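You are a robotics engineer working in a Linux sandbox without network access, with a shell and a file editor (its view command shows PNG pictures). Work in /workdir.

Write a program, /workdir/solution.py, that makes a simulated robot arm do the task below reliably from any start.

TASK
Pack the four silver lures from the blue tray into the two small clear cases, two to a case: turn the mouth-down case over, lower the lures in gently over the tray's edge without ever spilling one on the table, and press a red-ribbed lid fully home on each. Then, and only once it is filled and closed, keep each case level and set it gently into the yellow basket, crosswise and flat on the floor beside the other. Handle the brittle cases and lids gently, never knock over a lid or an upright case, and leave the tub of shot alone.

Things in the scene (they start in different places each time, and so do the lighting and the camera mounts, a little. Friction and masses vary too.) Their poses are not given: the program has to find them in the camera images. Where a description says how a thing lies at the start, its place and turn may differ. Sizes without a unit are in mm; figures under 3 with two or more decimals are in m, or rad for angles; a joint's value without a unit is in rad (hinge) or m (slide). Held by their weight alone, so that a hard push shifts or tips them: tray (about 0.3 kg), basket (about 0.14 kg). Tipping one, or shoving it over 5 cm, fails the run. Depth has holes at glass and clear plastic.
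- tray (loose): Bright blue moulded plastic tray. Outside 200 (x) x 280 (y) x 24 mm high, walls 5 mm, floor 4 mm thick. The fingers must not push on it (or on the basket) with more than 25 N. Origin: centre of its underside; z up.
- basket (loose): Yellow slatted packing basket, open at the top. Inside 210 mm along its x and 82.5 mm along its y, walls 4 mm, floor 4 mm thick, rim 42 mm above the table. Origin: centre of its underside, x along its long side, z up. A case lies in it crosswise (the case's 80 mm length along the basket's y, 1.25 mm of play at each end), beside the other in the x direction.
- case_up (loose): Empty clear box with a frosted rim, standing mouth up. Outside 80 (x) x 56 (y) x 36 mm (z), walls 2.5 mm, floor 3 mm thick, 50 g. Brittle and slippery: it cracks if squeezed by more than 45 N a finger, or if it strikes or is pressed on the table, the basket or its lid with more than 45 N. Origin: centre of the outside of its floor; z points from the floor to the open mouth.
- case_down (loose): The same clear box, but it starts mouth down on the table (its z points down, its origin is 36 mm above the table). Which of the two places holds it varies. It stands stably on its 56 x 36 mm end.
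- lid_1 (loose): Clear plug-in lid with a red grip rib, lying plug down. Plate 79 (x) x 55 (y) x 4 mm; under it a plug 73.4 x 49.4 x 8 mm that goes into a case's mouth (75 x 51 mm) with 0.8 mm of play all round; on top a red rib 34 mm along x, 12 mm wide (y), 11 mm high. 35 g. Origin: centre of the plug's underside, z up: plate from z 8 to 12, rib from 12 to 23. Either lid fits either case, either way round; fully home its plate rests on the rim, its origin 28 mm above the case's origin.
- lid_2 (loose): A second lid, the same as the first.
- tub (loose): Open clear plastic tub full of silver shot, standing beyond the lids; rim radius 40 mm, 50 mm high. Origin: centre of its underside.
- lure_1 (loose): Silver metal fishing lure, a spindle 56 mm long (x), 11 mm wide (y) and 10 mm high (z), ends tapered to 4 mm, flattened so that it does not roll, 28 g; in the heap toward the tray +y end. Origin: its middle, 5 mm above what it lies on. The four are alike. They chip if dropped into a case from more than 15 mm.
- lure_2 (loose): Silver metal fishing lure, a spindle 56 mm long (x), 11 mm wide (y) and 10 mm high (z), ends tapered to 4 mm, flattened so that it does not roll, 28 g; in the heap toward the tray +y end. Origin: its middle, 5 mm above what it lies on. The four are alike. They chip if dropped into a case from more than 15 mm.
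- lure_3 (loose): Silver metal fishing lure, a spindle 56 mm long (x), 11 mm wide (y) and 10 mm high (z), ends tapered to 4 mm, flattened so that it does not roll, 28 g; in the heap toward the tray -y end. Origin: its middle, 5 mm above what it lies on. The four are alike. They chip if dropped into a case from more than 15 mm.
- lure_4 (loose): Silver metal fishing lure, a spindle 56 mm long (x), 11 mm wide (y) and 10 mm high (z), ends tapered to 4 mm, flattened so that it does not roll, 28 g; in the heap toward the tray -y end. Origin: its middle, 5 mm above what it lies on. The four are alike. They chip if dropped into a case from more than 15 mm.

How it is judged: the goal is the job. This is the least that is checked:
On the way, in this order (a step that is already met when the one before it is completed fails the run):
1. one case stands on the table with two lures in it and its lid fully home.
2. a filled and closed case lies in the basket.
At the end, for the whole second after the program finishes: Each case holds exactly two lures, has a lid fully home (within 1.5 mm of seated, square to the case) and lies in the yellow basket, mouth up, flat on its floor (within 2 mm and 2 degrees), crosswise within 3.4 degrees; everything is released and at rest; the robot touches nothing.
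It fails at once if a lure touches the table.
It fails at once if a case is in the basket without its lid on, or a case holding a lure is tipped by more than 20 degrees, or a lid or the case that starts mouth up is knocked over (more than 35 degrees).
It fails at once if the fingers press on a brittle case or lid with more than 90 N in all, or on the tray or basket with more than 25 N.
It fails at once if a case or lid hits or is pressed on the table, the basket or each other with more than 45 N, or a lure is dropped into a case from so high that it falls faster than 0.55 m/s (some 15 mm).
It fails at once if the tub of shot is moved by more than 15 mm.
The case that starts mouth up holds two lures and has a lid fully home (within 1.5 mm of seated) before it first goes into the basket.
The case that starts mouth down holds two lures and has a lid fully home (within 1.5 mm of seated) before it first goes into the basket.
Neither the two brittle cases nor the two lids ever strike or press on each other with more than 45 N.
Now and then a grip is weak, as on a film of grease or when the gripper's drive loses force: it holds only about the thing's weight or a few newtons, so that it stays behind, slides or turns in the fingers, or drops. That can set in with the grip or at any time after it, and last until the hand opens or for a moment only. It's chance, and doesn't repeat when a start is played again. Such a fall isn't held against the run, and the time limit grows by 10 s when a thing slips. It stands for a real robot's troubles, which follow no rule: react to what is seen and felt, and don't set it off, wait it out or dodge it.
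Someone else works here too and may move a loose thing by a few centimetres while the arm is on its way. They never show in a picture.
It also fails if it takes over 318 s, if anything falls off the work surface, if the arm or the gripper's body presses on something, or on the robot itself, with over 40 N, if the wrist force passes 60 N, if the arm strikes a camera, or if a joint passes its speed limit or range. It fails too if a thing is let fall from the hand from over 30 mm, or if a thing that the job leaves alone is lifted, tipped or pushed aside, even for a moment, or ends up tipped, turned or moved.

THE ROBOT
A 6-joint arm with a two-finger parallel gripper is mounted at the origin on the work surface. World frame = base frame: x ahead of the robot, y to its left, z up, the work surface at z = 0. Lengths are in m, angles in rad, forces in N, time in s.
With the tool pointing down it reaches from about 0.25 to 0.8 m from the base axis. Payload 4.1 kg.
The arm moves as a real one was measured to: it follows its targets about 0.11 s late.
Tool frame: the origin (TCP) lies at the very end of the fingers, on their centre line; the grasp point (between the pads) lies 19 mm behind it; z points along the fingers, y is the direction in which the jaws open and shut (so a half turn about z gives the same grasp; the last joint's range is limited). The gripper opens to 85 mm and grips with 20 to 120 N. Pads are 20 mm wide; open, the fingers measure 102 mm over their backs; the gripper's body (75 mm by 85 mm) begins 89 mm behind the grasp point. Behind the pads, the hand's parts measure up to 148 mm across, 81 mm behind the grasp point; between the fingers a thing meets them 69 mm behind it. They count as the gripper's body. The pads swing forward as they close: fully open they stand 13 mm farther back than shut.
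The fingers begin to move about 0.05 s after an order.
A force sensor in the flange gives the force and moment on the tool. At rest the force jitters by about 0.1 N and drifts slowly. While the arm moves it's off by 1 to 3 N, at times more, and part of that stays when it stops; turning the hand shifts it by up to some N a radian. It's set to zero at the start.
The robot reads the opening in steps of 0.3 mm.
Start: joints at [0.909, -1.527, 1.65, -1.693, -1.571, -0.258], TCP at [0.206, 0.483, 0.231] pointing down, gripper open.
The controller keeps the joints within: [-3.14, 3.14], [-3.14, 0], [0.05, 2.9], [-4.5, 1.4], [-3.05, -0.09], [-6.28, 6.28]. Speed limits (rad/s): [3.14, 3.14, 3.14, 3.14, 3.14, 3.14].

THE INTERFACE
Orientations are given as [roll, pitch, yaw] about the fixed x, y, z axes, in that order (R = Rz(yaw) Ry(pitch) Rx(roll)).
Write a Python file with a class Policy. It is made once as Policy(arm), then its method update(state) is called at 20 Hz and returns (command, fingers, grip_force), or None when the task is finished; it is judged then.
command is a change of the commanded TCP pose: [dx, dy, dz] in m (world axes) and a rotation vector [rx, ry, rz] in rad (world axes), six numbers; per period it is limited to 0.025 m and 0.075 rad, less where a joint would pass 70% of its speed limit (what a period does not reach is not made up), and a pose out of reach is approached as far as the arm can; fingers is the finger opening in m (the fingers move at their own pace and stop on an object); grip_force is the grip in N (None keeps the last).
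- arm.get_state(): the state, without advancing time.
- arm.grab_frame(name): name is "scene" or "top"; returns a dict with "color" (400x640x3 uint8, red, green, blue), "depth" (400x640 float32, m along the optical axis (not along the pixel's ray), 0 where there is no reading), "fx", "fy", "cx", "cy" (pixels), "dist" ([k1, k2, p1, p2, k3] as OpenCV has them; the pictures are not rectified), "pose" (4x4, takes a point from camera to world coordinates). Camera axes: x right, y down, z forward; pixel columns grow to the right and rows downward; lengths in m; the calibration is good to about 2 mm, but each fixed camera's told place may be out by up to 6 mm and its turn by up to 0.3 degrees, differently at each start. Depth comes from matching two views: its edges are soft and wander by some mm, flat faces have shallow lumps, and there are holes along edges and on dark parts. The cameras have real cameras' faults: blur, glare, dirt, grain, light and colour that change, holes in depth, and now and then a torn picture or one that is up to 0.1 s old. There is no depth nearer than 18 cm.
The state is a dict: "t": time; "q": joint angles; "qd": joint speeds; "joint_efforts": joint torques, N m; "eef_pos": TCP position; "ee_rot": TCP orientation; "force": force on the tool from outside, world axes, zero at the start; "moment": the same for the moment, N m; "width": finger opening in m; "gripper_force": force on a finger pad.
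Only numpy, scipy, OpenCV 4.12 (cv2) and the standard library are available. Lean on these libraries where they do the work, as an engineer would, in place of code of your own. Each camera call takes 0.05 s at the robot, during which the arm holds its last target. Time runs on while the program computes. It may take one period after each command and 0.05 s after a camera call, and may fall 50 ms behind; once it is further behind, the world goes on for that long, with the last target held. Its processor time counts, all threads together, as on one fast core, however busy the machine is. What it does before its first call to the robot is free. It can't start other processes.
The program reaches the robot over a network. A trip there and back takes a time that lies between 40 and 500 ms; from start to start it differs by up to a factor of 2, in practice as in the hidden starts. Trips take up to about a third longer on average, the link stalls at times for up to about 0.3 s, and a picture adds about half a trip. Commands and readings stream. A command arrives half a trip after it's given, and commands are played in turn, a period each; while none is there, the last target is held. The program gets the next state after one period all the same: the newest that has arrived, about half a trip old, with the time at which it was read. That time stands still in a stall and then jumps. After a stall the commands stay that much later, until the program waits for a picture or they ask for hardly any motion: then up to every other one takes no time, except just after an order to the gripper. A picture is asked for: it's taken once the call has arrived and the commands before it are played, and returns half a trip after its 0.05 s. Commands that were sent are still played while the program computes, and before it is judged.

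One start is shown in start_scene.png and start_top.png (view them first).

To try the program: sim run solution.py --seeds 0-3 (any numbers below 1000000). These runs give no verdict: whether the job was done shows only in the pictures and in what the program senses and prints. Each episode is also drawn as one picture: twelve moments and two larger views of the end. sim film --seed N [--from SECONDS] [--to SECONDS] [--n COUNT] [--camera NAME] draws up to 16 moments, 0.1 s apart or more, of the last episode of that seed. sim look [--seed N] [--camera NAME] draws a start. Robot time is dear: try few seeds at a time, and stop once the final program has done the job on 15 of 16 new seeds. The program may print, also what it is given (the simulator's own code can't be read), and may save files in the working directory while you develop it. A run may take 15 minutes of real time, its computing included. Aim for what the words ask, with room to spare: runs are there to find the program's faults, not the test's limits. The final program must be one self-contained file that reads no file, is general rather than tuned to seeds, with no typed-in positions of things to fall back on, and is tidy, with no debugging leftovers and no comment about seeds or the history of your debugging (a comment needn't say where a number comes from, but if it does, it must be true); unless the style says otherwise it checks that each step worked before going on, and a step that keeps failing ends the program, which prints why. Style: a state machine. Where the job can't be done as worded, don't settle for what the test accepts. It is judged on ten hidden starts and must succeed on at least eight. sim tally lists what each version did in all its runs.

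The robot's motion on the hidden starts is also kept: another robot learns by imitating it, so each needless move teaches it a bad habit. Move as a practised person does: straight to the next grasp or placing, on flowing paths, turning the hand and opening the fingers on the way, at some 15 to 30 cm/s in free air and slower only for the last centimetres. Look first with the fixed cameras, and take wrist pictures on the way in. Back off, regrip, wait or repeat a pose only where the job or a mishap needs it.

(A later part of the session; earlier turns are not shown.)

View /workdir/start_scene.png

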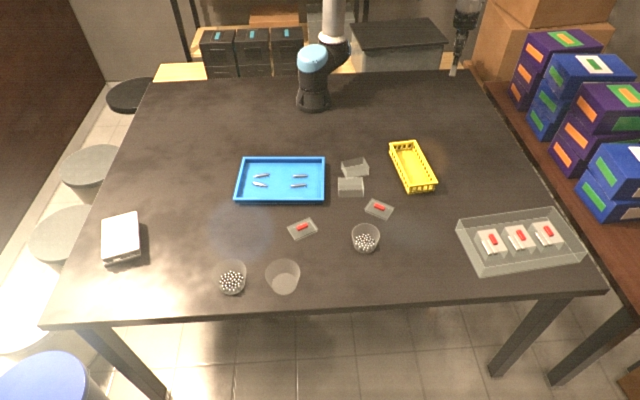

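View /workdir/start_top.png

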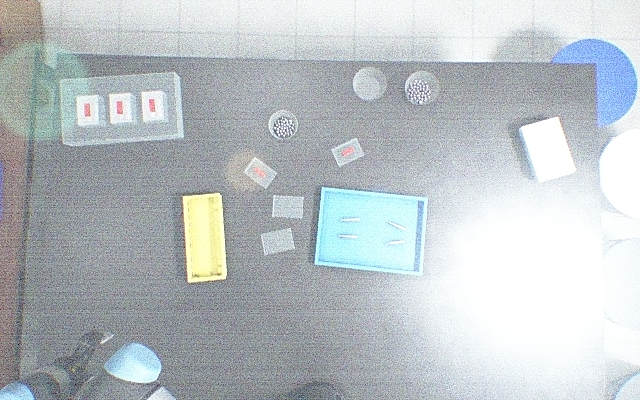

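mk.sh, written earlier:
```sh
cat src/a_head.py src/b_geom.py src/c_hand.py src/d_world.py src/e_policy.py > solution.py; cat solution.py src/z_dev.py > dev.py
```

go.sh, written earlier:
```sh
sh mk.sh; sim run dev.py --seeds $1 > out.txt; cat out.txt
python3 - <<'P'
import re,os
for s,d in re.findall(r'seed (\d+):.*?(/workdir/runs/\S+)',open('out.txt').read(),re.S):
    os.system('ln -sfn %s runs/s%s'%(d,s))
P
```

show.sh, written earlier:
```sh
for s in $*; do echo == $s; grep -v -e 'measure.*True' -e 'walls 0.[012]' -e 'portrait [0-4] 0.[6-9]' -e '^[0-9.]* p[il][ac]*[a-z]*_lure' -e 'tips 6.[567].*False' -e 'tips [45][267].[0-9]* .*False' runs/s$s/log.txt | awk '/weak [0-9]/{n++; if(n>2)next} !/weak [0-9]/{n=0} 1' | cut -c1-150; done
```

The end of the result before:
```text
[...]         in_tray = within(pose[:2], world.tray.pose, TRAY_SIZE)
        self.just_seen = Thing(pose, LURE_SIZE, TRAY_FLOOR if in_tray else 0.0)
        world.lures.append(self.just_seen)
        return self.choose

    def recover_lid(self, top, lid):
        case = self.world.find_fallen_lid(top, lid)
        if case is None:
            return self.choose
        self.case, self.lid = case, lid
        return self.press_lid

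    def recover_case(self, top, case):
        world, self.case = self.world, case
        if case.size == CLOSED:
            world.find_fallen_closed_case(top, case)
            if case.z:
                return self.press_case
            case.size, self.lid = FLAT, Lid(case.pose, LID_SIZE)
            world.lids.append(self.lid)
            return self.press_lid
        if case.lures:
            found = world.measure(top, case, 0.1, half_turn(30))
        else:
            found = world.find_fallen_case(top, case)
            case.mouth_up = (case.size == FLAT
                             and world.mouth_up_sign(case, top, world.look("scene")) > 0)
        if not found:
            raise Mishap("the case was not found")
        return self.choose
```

```bash
cd /workdir; cat src/a_head.py src/b_geom.py src/c_hand.py; cat mk.sh go.sh show.sh
```

```bash
cd /workdir; cat -n src/d_world.py
```

```bash
cd /workdir; cat -n src/e_policy.py | sed -n 1,340p
```

```bash
cd /workdir; cat -n src/e_policy.py | sed -n '341,$p'; cat src/z_dev.py; sim tally
```

```text
"""Pack four lures into two clear cases, close them and set them into the basket.

A state machine.  The top camera measures: clear things by the outline of the hole they leave in
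its depth picture, tray and basket by their rims, lures by colour.  The scene camera tells which
case is mouth down and, just before the hand goes down, whether the target is still in place.
The table's edge and the case that the robot turns over and sets down tell how far the top camera
is out.  Every landing is felt with the force sensor.

Lengths are in m.  A pose on the table is (x, y, yaw); a hand pose is (x, y, z, yaw, lean, roll).
"""
from collections import Counter, deque
from dataclasses import dataclass

import cv2
import numpy as np
from scipy.ndimage import convolve1d, map_coordinates
from scipy.optimize import least_squares
from scipy.spatial.transform import Rotation
from scipy.special import expit

cv2.setNumThreads(1)

# Sizes of the things.
CASE_L, CASE_W, CASE_H, CASE_FLOOR = 0.080, 0.056, 0.036, 0.003
LID_SIZE, PLUG_SIZE = (0.079, 0.055, 0.023), (0.0734, 0.0494, 0.008)
PLATE_TOP, RIB_L, RIB_W, RIB_TOP = 0.012, 0.034, 0.012, 0.023
LID_SEAT = CASE_H - PLUG_SIZE[2]
LURE_L, LURE_W, LURE_H = LURE_SIZE = 0.056, 0.011, 0.010
TRAY_SIZE, TRAY_FLOOR, TRAY_RIM_W = (0.200, 0.280, 0.024), 0.004, 0.005
BASKET_SIZE, BASKET_FLOOR, BASKET_RIM_W = (0.226, 0.0985, 0.042), 0.004, 0.008
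TUB_H = 0.050
FLAT, ON_END, ON_SIDE = (CASE_L, CASE_W, CASE_H), (CASE_H, CASE_W, CASE_L), (CASE_L, CASE_H, CASE_W)
CLOSED = (CASE_L, CASE_W, LID_SEAT + RIB_TOP)

# The part of the table that is searched: what the arm can reach.
FIELD_CENTRE, FIELD_HALF = np.array([0.55, 0.0]), np.array([0.33, 0.62])

# The hand.  A hand pose places the pivot, the middle of the pads when they hold a case.
PERIOD = 0.05
PIVOT = 0.023                   # from the TCP back to the pivot
SENSOR = 0.308                  # from the TCP back to where moments are taken
GRIP, WEAK = 22.0, 10.0         # N on a pad: as ordered, and too little to trust
FAST, NEAR, CREEP = 0.28, 0.10, 0.006   # m/s: in free air, beside things, feeling for contact
TURN_RATE = 1.25                # rad/s
CREEP_LEAD = 0.0013             # how far the command may run ahead of the arm; bounds the force
TOUCH, BUMP = 3.5, 20.0         # N: a landing, an unexpected contact

# The job.
LEAN = np.radians(35)           # lean of the hand at a flat case that it turns
EDGE_GRIP = 0.011               # a case that is turned is held this far from its upper face
LURE_TIPS, LID_TIPS, CASE_TIPS = 0.0025, PLATE_TOP + 0.001, 0.012   # fingertips above underside
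LURE_SIDE = 0.0098              # lures lie this far to either side of a case's centre line
SLOT = 0.039                    # cases lie this far to either side of the basket's centre
MOVED = 0.009                   # a target farther than this from its place has been moved
MAX_TRIES = 5


# ---------------------------------------------------------------------------------- geometry

def grid(xs, ys, zs):
    return np.array(np.meshgrid(xs, ys, zs, indexing="ij")).reshape(3, -1).T


def box(length, width, top, bottom=0.0, n=2):
    """The corners (or n points to an edge) of a box that is centred on the z axis."""
    steps = np.linspace(-0.5, 0.5, n)
    return grid(length * steps, width * steps, [bottom, top])


def axes(yaw):
    """Rows: the unit vectors along and across a heading."""
    c, s = np.cos(yaw), np.sin(yaw)
    return np.array([[c, s], [-s, c]])


def placed(points, pose):
    """Points given in a thing's frame, in the world."""
    return np.c_[points[:, :2] @ axes(pose[2]) + pose[:2], points[:, 2:]]


def local(xy, pose):
    """World positions in a thing's frame."""
    return (xy - pose[:2]) @ axes(pose[2]).T


def shifted(pose, along, across):
    return np.r_[pose[:2] + np.array([along, across]) @ axes(pose[2]), pose[2]]


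def within(xy, pose, size, margin=0.0):
    return (abs(local(xy, pose)) < np.array(size[:2]) / 2 + margin).all(axis=-1)


def nearest_yaw(yaw, reference):
    """Of the headings that differ from yaw by half turns, the one nearest to the reference."""
    return reference + (yaw - reference + np.pi / 2) % np.pi - np.pi / 2


def distance(a, b):
    return float(np.linalg.norm(a[:2] - b[:2]))


def outline_distance(corners, points):
    """Signed distance of 2D points from the convex outline of the corners, negative inside."""
    hull = corners[cv2.convexHull(corners.astype(np.float32), returnPoints=False)[:, 0]]
    edges = np.roll(hull, -1, axis=0) - hull
    normals = edges[:, ::-1] * [1, -1] / np.linalg.norm(edges, axis=1)[:, None]
    return (points @ normals.T - (hull * normals).sum(axis=1)).max(axis=1)


def mouth_distance(corners, points):
    """Signed distance from the part of a box's image in which its top and bottom overlap."""
    return np.maximum(outline_distance(corners[::2], points),
                      outline_distance(corners[1::2], points))


def wall_cover(corners, points, softness):
    """How far each point is covered by the four walls in a box's image, 0 to 1."""
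    return (expit(-outline_distance(corners, points) / softness)
            - expit(-mouth_distance(corners, points) / softness))


@dataclass(eq=False)
class Thing:
    pose: np.ndarray
    size: tuple
    z: float = 0.0              # height of its underside
    measured: bool = True       # seen from above since it was last touched
    portrait: np.ndarray = None     # an opaque thing's edges as the scene camera saw them

    def gap(self, points):
        """The smallest distance of any of the points from the thing's bounding box."""
        beside = abs(local(points[:, :2], self.pose)) - np.array(self.size[:2]) / 2
        beyond = np.c_[beside, points[:, 2] - self.z - self.size[2]]
        return float(np.linalg.norm(np.maximum(beyond, 0), axis=1).min())


@dataclass(eq=False)
class Lid(Thing):
    def shape(self):
        return np.vstack([box(*LID_SIZE[:2], PLATE_TOP, PLUG_SIZE[2]), box(*PLUG_SIZE)])


@dataclass(eq=False)
class Case(Thing):
    """Its size tells how it lies: FLAT, ON_END, ON_SIDE or CLOSED."""
    mouth_up: bool = False
    mouth: np.ndarray = None    # the way its mouth faces while it stands on end
    lures: int = 0
    slot: int = 0               # -1 or 1 once it lies in the basket

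    def shape(self):
        top = LID_SEAT + PLATE_TOP if self.size == CLOSED else self.size[2]
        return box(*self.size[:2], self.z + top, self.z)


# -------------------------------------------------------------------------------- perception

class Patch:
    """A picture resampled as a plan of a level plane: rows along x, columns along y."""

    def __init__(self, view, centre, half, z, step):
        self.view, self.z, self.step = view, z, step
        counts = np.ceil(np.broadcast_to(half, 2) / step).astype(int)
        self.origin = np.asarray(centre[:2]) - counts * step
        rows, columns = 2 * counts + 1
        to_camera = view.rotation.T @ np.c_[[0, step, 0], [step, 0, 0],
                                            np.r_[self.origin, z] - view.eye]
        self.maps = cv2.initUndistortRectifyMap(view.matrix, view.distortion, None,
                                                np.linalg.inv(to_camera), (columns, rows),
                                                cv2.CV_32FC1)
        j, i = np.meshgrid(np.arange(columns), np.arange(rows))
        self.plane_depth = to_camera[2, 0] * j + to_camera[2, 1] * i + to_camera[2, 2]
        self.xy = self.origin + step * np.dstack([i, j])

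    def sample(self, image, interpolation=cv2.INTER_LINEAR):
        return cv2.remap(image, *self.maps, interpolation)

    def heights(self):
        """Height of what is seen, NaN where there is no depth."""
        depth = self.sample(self.view.depth, cv2.INTER_NEAREST)
        eye = self.view.eye[2]
        return np.where(depth > 0, eye - (eye - self.z) * depth / self.plane_depth, np.nan)

    def visible(self):
        return self.sample(self.view.visible, cv2.INTER_NEAREST)

    def clear_of(self, things, margin):
        free = np.ones(self.xy.shape[:2], bool)
        for thing in things:
            free &= ~within(self.xy, thing.pose, thing.size, margin)
        return free

    def match(self, image, template, radius, yaws):
        """Best response to a template at every cell, and the yaw that gives it."""
        n = int(np.ceil(radius / self.step))
        offsets = self.step * np.dstack(np.mgrid[-n:n + 1, -n:n + 1]).reshape(-1, 2)
        responses = np.array([
            cv2.filter2D(image.astype(np.float32), -1,
                         template(offsets, yaw).reshape(2 * n + 1, -1).astype(np.float32),
                         borderType=cv2.BORDER_CONSTANT) for yaw in yaws])
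        return responses.max(axis=0), np.asarray(yaws)[responses.argmax(axis=0)]

    def peak(self, response, yaw, centre=None, reach=None):
        """Pose and strength of the best response, optionally within reach of a centre."""
        if centre is not None:
            response = np.where(np.linalg.norm(self.xy - centre[:2], axis=2) > reach, -1, response)
        cell = np.unravel_index(response.argmax(), response.shape)
        return np.r_[self.xy[cell], yaw[cell]], float(response[cell])


def contrast(plus, minus):
    """A template that gives the mean over one region less the mean over another."""
    return plus / max(plus.sum(), 1) - minus / max(minus.sum(), 1)


def half_turn(count):
    return np.arange(count) * np.pi / count


class View:
    """One picture, its camera's pose corrected by (x, y, z, yaw), with the robot masked out."""

    def __init__(self, frame, correction, hand_parts):
        self.matrix = np.array([[frame["fx"], 0, frame["cx"]], [0, frame["fy"], frame["cy"]],
                                [0, 0, 1]])
        self.distortion = np.asarray(frame["dist"], float)
        told = np.array(frame["pose"])
        self.rotation = Rotation.from_euler("z", correction[3]).as_matrix() @ told[:3, :3]
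        self.eye = told[:3, 3] + correction[:3]
        self.rvec = cv2.Rodrigues(self.rotation.T)[0]
        self.colour = frame["color"]
        self.depth = frame["depth"]
        self.holes = (self.depth == 0).astype(np.float32)
        heights = Patch(self, FIELD_CENTRE, FIELD_HALF, 0.0, 0.02).heights()
        self.table = np.median(heights[abs(heights) < 0.03])    # the table's apparent height
        self.depth = self.depth * np.float32(self.eye[2] / (self.eye[2] - self.table))
        self.visible = self.unhidden(hand_parts)

    def project(self, points):
        return cv2.projectPoints(points - self.eye, self.rvec, np.zeros(3), self.matrix,
                                 self.distortion)[0][:, 0]

    def unhidden(self, hand_parts):
        """1 where neither the arm (anything high) nor the hand is in the way."""
        rows, columns = self.depth.shape
        slope = (self.rotation[2] @ np.linalg.inv(self.matrix)).astype(np.float32)
        v, u = np.ogrid[:rows, :columns]
        height = self.eye[2] + self.depth * (slope[0] * u + slope[1] * v + slope[2])
        high = ((height > 0.16) & (self.depth > 0)).astype(np.uint8)
        hidden = cv2.dilate(high, np.ones((9, 9), np.uint8))
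        for part in hand_parts:
            cv2.fillConvexPoly(hidden, cv2.convexHull(np.int32(self.project(part).round())), 1)
        return 1 - cv2.dilate(hidden, np.ones((3, 3), np.uint8)).astype(np.float32)

    def shows(self, thing):
        """Whether all of a thing is in sight."""
        patch = Patch(self, thing.pose, np.hypot(*thing.size[:2]) / 2, thing.size[2], 0.005)
        return patch.visible()[within(patch.xy, thing.pose, thing.size, 0.006)].mean() > 0.98

    def pixels_near(self, corners, band):
        """The visible pixels (u, v) within a band about an outline, and their distances."""
        low = np.maximum(corners.min(axis=0) - band, 0).astype(int)
        high = np.minimum(corners.max(axis=0) + band + 1, self.depth.shape[::-1]).astype(int)
        pixels = np.mgrid[low[0]:high[0], low[1]:high[1]].reshape(2, -1).T
        d = outline_distance(corners, pixels)
        keep = (abs(d) < band) & (self.visible[pixels[:, 1], pixels[:, 0]] > 0)
        return pixels[keep], d[keep]

    def table_skew(self):
        """The turn that makes the table's far edge square to the robot; 0 if it is not clear."""
        patch = Patch(self, FIELD_CENTRE + [FIELD_HALF[0] + 0.08, 0], (0.12, 0.55), 0.0, 0.002)
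        row = int(np.median((patch.heights() < -0.08).argmax(axis=0)))
        if not 10 <= row < len(patch.xy) - 6:
            return 0.0
        green = cv2.GaussianBlur(patch.sample(self.colour[..., 1]).astype(np.float32), (0, 0), 1.5)
        change = abs(np.gradient(green, axis=0))[row - 10:row + 6]
        _, slope = fit_edge(change, patch.step * np.arange(-10, 6), patch.xy[0, :, 1])
        return slope if abs(slope) < np.radians(0.4) else 0.0

    # Clear things: the outlines of their holes in the depth picture.

    def hole_blobs(self):
        """Every sizeable hole as a thing as tall as the tub."""
        patch = Patch(self, FIELD_CENTRE, FIELD_HALF, 0.02, 0.002)
        mask = (patch.sample(self.holes * self.visible) > 0.5).astype(np.uint8)
        mask = cv2.morphologyEx(mask, cv2.MORPH_OPEN, np.ones((3, 3), np.uint8))
        blobs = []
        for contour in cv2.findContours(mask, cv2.RETR_EXTERNAL, cv2.CHAIN_APPROX_SIMPLE)[0]:
            if cv2.contourArea(contour) * patch.step ** 2 > 0.002:
                points = patch.origin + patch.step * contour[:, 0, ::-1]
                centre, (a, b), angle = cv2.minAreaRect(points.astype(np.float32))
                yaw = np.radians(angle) + (np.pi / 2 if b > a else 0)
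                blobs.append(Thing(np.r_[centre, yaw], (max(a, b), min(a, b), TUB_H)))
        return blobs

    def hole_share(self, pose, size, z):
        """The share of a level rectangle that has no depth."""
        patch = Patch(self, pose, np.hypot(*size[:2]) / 2, z, 0.002)
        return float(patch.sample(self.holes)[within(patch.xy, pose, size)].mean())

    def search_outline(self, shape, guess, reach, yaws, others=(), walls_only=False):
        """Coarse pose of a clear shape near a guess, and its strength."""
        def template(offsets, yaw):
            corners = placed(shape, np.r_[guess[:2], yaw])
            scale = self.eye[2] / (self.eye[2] - corners[:, 2:])
            shadow = self.eye[:2] + (corners[:, :2] - self.eye[:2]) * scale - guess[:2]
            d = outline_distance(shadow, offsets)
            if walls_only:
                return contrast(wall_cover(shadow, offsets, 0.0015), abs(abs(d) - 0.012) < 0.004)
            return contrast((d < 0) & (d > -0.012), (d > 0) & (d < 0.012))

        radius = 0.065 + 1.1 * shape[:, 2].max()
        patch = Patch(self, guess, reach + radius, 0.0, 0.003)
        evidence = patch.sample(self.holes) * patch.visible() * patch.clear_of(others, 0.006)
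        return patch.peak(*patch.match(evidence, template, radius, yaws), guess, reach)
< truncated lines 317-360 >
...)], green[(high < -1) & (low > 1)]
        return float(np.median(base) - np.median(top))

    def raggedness(self, pose):
        """Pixels with depth just inside a flat case's outline: from above, a mouth-down case
        has none."""
        pixels, d = self.pixels_near(self.project(placed(box(*FLAT), pose)), 3.0)
        return int((self.holes[pixels[:, 1], pixels[:, 0]][d < -0.3] == 0).sum())

    def search_rib(self, guess, reach, z, others):
        """Pose and redness of a lid's rib near a guess."""
        def template(offsets, yaw):
            pose = np.array([0, 0, yaw])
            rib = within(offsets, pose, (RIB_L, RIB_W))
            return contrast(rib, within(offsets, pose, (RIB_L, RIB_W), 0.008) & ~rib)

        patch = Patch(self, guess, reach + 0.03, z, 0.002)
        colour = patch.sample(self.colour).astype(np.float32)
        red = np.maximum(colour[..., 0] - colour[..., 1:].max(axis=2), 0)
        red *= patch.visible() * patch.clear_of(others, -0.01)
        return patch.peak(*patch.match(red, template, 0.03, half_turn(24)), guess, reach)

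    def lowest_point(self, shape, pivot, yaw):
        """How low a held clear shape reaches, given that it may have slid or turned in the hand.

        The shape is given about the pivot, as it should be held."""
        pixels, _ = self.pixels_near(self.project(placed(shape, np.r_[pivot[:2], yaw])
                                                  + [0, 0, pivot[2]]), 16.0)
        hole = self.holes[pixels[:, 1], pixels[:, 0]]
        fits = []
        for turn in np.radians([0, -15, 15, -30, 30, -50, 50]):
            turned = placed(Rotation.from_euler("y", turn).apply(shape), np.r_[pivot[:2], yaw])
            for slide in np.arange(-0.012, 0.033, 0.004):
                corners = turned + [0, 0, pivot[2] - slide]
                d = outline_distance(self.project(corners), pixels)
                fits.append((contrast((d < 0) & (d > -4), (d > 0) & (d < 4)) @ hole
                             - 0.1 * abs(turn) - abs(slide), corners[:, 2].min()))
        return max(fits)[1]

    # Tray and basket: their rims.

    def search_rim(self, size, rim_width, centre, half, yaws, step):
        """Pose of a rectangular rim in the depth picture, and how high it stands out."""
        def template(offsets, yaw):
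            d = (abs(offsets @ axes(yaw).T) - (np.array(size[:2]) - rim_width) / 2).max(axis=1)
            return contrast(np.exp(-(d / 0.006) ** 2), abs(abs(d) - 0.02) < 0.006)

        patch = Patch(self, centre, half, size[2], step)
        heights = np.clip(np.nan_to_num(patch.heights()), -0.005, size[2]) * patch.visible()
        return patch.peak(*patch.match(heights, template, np.hypot(*size[:2]) / 2 + 0.03, yaws))

    def rim_edge(self, pose, reach, span):
        """Offset and slope of the edge of the basket's rim that should lie at reach ahead of a
        pose, from the drop in brightness along it, and the size of that drop."""
        along, out = np.linspace(-span, span, 50), np.arange(-0.007, 0.0071, 0.0005)
        points = placed(grid(reach + out, along, [BASKET_SIZE[2]]), pose)
        profiles = map_coordinates(self.colour[..., 1], self.project(points)[:, ::-1].T, float,
                                   order=1).reshape(len(out), -1)
        drop = -np.gradient(cv2.GaussianBlur(profiles, (0, 0), 2.0), axis=0)
        return *fit_edge(drop, out, along), float(np.median(drop.max(axis=0)))

    def fit_basket(self, pose):
        """Refine the basket's pose on the long side that faces away from the camera, where its
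        rim stands against the table.  Its ends tell how much bloom widens it."""
        length, width, _ = BASKET_SIZE
        if local(self.eye[:2], pose)[1] > 0:
            pose = pose + [0, 0, np.pi]
        ends = [self.rim_edge(pose + [0, 0, turn], length / 2, 0.035)[0] for turn in (0, np.pi)]
        bloom = np.clip(np.mean(ends), 0, 0.0012)
        for _ in range(2):
            offset, slope, drop = self.rim_edge(pose + [0, 0, np.pi / 2], width / 2 + bloom, 0.1)
            if drop < 0.4:
                break
            pose = shifted(pose, 0, offset) - [0, 0, slope]
        return pose

    def edges(self, thing, margin):
        """Plan of the colour gradients about a thing."""
        half = abs(axes(thing.pose[2])).T @ np.array(thing.size[:2]) / 2 + 0.008
        patch = Patch(self, thing.pose, half + margin, thing.z + thing.size[2] / 2, 0.002)
        colour = cv2.GaussianBlur(patch.sample(self.colour).astype(np.float32), (0, 0), 1.0)
        along_x, along_y = np.gradient(colour, axis=(0, 1))
        return np.dstack([along_x[..., [0, 2]], along_y[..., [0, 2]]]) * patch.visible()[..., None]

    def shift_since_portrait(self, thing, reach):
        """How far a thing has moved since its portrait was taken, and how well that matches."""
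        match = cv2.matchTemplate(np.float32(self.edges(thing, reach)), np.float32(thing.portrait),
                                  cv2.TM_CCORR_NORMED)
        _, best, _, cell = cv2.minMaxLoc(match)
        return 0.002 * float(np.linalg.norm(cell[::-1] - (np.array(match.shape) - 1) / 2)), best

    # Lures: slim spots that differ in colour from what they lie on.

    def lure_evidence(self, centre, half):
        patch = Patch(self, centre, half, TRAY_FLOOR + LURE_H / 2, 0.002)
        colour = cv2.GaussianBlur(patch.sample(self.colour), (0, 0), 0.8)
        change = colour.astype(np.float32) - cv2.medianBlur(colour, 21)
        tint = abs(change[..., 0] - change[..., 2])
        return patch, (tint + 0.3 * abs(change).max(axis=2)) * patch.visible()


def fit_pose(misfit, pose):
    """The pose near the given one with the least misfit."""
    unit = np.array([0.001, 0.001, 0.02])
    return pose + unit * least_squares(lambda p: misfit(pose + unit * p), np.zeros(3),
                                       ftol=1e-3, max_nfev=8).x


def fit_edge(change, out, along):
    """Offset and slope of the line through the peaks of change, which is sampled out by along."""
    weight = np.maximum(change - 0.5 * change.max(axis=0), 0) + 1e-9
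    edge = 1000 * out @ weight / weight.sum(axis=0)
    return least_squares(lambda p: p[0] + p[1] * along - edge, [np.median(edge), 0],
                         x_scale=[1, 10], loss="cauchy", f_scale=0.5).x / 1000


def lure_spots(patch, evidence, allowed, faintest):
    """(pose, strength) of the lure-shaped spots in a plan of evidence, the strongest first."""
    def template(offsets, yaw):
        a, b = abs(offsets @ axes(yaw).T).T
        d = np.hypot(a / (LURE_L / 2), b / (LURE_W / 2))
        return contrast(d < 1, (d > 1) & (np.hypot(a / 0.040, b / 0.017) < 1))

    response, yaw = patch.match(evidence * allowed, template, 0.04, half_turn(18))
    response *= allowed
    spots = []
    while response.max() > faintest and len(spots) < 8:
        spots.append(patch.peak(response, yaw))
        response[within(patch.xy, spots[-1][0], (0.09, 0.024))] = 0
    return spots


# ------------------------------------------------------------------------------------ motion

class Mishap(Exception):
    """A step did not go as it should."""


def hand_pose(pose, z, lean=0.0, roll=0.0):
    """The hand pose with the pivot at a height over a pose on the table."""
    return np.array([pose[0], pose[1], z, pose[2], lean, roll])


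def upright(pose, tips):
    """The hand pose, pointing down, with the fingertips at a height over a pose on the table."""
    return hand_pose(pose, tips + PIVOT)


def at_height(pose, z):
    return np.r_[pose[:2], z, pose[3:]]


def orientation(pose):
    return Rotation.from_euler("xyz", [np.pi + pose[5], pose[4], pose[3]])


def tcp(pose):
    return pose[:3] + orientation(pose).apply([0, 0, PIVOT])


def hand_parts(pose, opening):
    """Point grids in the world that fill the body, the linkages and the pads."""
    inner = opening / 2
    short = 0.013 * (opening / 0.085) ** 2.6
    boxes = [(0.0375, -0.0425, 0.0425, 0.108, 0.2)]
    for side in (-1, 1):
        boxes += [(0.010, side * inner, side * (inner + 0.0085), short, short + 0.042),
                  (0.016, side * inner, side * (inner + 0.031), short + 0.042, 0.108)]
    return [tcp(pose) + orientation(pose).apply(grid(np.linspace(-x, x, 3), np.linspace(y0, y1, 3),
                                                     -np.linspace(back0, back1, 4)))
            for x, y0, y1, back0, back1 in boxes]


class Hand:
    """Arm and gripper.  The motions are generators that yield one order a period."""

    def __init__(self, state):
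        self.pose = np.r_[state["eef_pos"] + [0, 0, PIVOT], state["ee_rot"][2], 0.0, 0.0]
        self.opening = 0.085
        self.least_width = 0.0      # below this the hand has lost what it held
        self.held_for = 0           # periods since the grip
        self.weak_for = 0           # periods for which that grip has been weak
        self.loads = deque(maxlen=6)
        self.sense(state)

    def sense(self, state):
        self.state = state
        self.loads.append(np.r_[state["force"], state["moment"]])

    def height(self):
        """The measured height of the pivot."""
        return self.state["eef_pos"][2] + PIVOT * np.cos(self.pose[4]) * np.cos(self.pose[5])

    def place(self):
        """The pose on the table that the hand is over."""
        return self.pose[[0, 1, 3]]

    def facing(self, pose):
        """The same table pose, headed so that the hand has least to turn."""
        return np.r_[pose[:2], nearest_yaw(pose[2], self.pose[3])]

    def step(self, pose):
        turn = (orientation(pose) * orientation(self.pose).inv()).as_rotvec()
        order = np.r_[tcp(pose) - tcp(self.pose), turn]
        self.pose = pose
        yield order, self.opening, GRIP
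        if self.least_width:
            self.watch_grip()

    def watch_grip(self):
        """A grip that fails at the lift is given up; later on it is better to go on with care."""
        self.held_for += 1
        self.weak_for += self.state["gripper_force"] < WEAK
        if self.state["width"] < self.least_width:
            raise Mishap("it slipped from the fingers")
        if self.held_for < 16 and self.weak_for >= 3:
            raise Mishap("the grip is weak")

    def slack(self):
        """How much lower the held thing may hang because the grip has been weak."""
        return 0.022 if self.weak_for else 0.0

    def wait(self, periods):
        for _ in range(periods):
            yield from self.step(self.pose)

    def move(self, *legs, opening=None):
        """Follow (pose, speed) legs as one smooth path; the fingers change after the first."""
        poses, times = [self.pose], [0.0]
        for pose, speed in legs:
            change = pose - poses[-1]
            times.append(times[-1] + max(np.linalg.norm(change[:3]) / speed,
                                         np.linalg.norm(change[3:]) / TURN_RATE, 1e-3))
            poses.append(pose)
        clock = np.arange(-2 * PERIOD, times[-1] + 4 * PERIOD, PERIOD)
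        window = np.hanning(9)[1:-1]
        path = convolve1d([np.interp(clock, times, track) for track in np.transpose(poses)],
                          window / window.sum(), mode="nearest").T
        free = self.state["force"]
        for now, pose in zip(clock, path):
            if opening is not None and now >= times[1]:
                self.opening = opening
            yield from self.step(pose)
            if np.linalg.norm(self.state["force"] - free) > BUMP:
                yield from self.step(at_height(self.pose, self.pose[2] + 0.01))
                raise Mishap("the hand bumped into something")

    def land(self, lowest, force=TOUCH):
        """Creep down until something is felt or the pivot is at lowest.  Returns whether felt."""
        free = np.median(self.loads, axis=0)[2]
        while self.loads[-1][2] - free < force:
            if self.height() < lowest + 0.0002:
                return False
            z = max(self.pose[2] - CREEP * PERIOD, self.height() - CREEP_LEAD, lowest)
            yield from self.step(at_height(self.pose, min(z, self.pose[2])))
        yield from self.step(at_height(self.pose, self.height()))
        yield from self.wait(3)
        return True

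    def probe(self):
        """After a landing: press a little and lift off.  Returns how far ahead of the hand's
        centre line the load was."""
        means = []
        for rise in (-0.0007, 0.0023):
            yield from self.step(at_height(self.pose, self.pose[2] + rise))
            yield from self.wait(12)
            means.append(np.mean(self.loads, axis=0))
        load = means[0] - means[1]
        turning = load[:2] * (SENSOR + 0.012) + np.array([load[4], -load[3]])
        return axes(self.pose[3])[0] @ (-turning / max(load[2], 1.0))

    def lower(self, z, speed=NEAR):
        """Go straight down to a pivot height, if above it."""
        if z < self.pose[2]:
            yield from self.move((at_height(self.pose, z), speed))

    def start_closing(self):
        yield from self.wait(2)
        self.opening = 0.0
        yield from self.wait(1)

    def settle_fingers(self):
        """Wait until the closing fingers have stopped, on a thing or on each other."""
        for _ in range(30):
            before = self.state
            yield from self.wait(1)
            still = self.state["t"] > before["t"] and self.state["width"] == before["width"]
            if still and (self.state["gripper_force"] > 0.2 or self.state["width"] < 0.002):
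                return

    def finish_closing(self, width, give):
        """Wait for the grip and check that it is on a thing of this width.  From then on the
        fingers may close by give at most."""
        yield from self.settle_fingers()
        if abs(self.state["width"] - width) > 0.004:
            raise Mishap("the fingers did not close on it")
        self.least_width = min(self.state["width"], width - 0.001) - give
        self.held_for = self.weak_for = 0

    def start_opening(self, opening):
        self.least_width, self.opening = 0.0, opening
        yield from self.wait(1)

    def finish_opening(self):
        for _ in range(30):
            if self.state["width"] > self.opening - 0.002 and self.state["gripper_force"] < 1:
                return
            yield from self.wait(1)

cat src/a_head.py src/b_geom.py src/c_hand.py src/d_world.py src/e_policy.py > solution.py; cat solution.py src/z_dev.py > dev.py
sh mk.sh; echo "$2" >> dev.py; sim run dev.py --seeds $1 > out.txt; cat out.txt
python3 - <<'P'
import re,os
for s,d in re.findall(r'seed (\d+):.*?(/workdir/runs/\S+)',open('out.txt').read(),re.S):
    os.system('ln -sfn %s runs/s%s'%(d,s))
P
for s in $*; do echo == $s; grep -v -e 'measure.*True' -e 'walls 0.[012]' -e 'portrait [0-4] 0.[6-9]' -e '^[0-9.]* p[il][ac]*[a-z]*_lure' -e 'tips 6.[567].*False' -e 'tips [45][267].[0-9]* .*False' runs/s$s/log.txt | awk '/weak [0-9]/{n++; if(n>2)next} !/weak [0-9]/{n=0} 1' | cut -c1-150; done
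```

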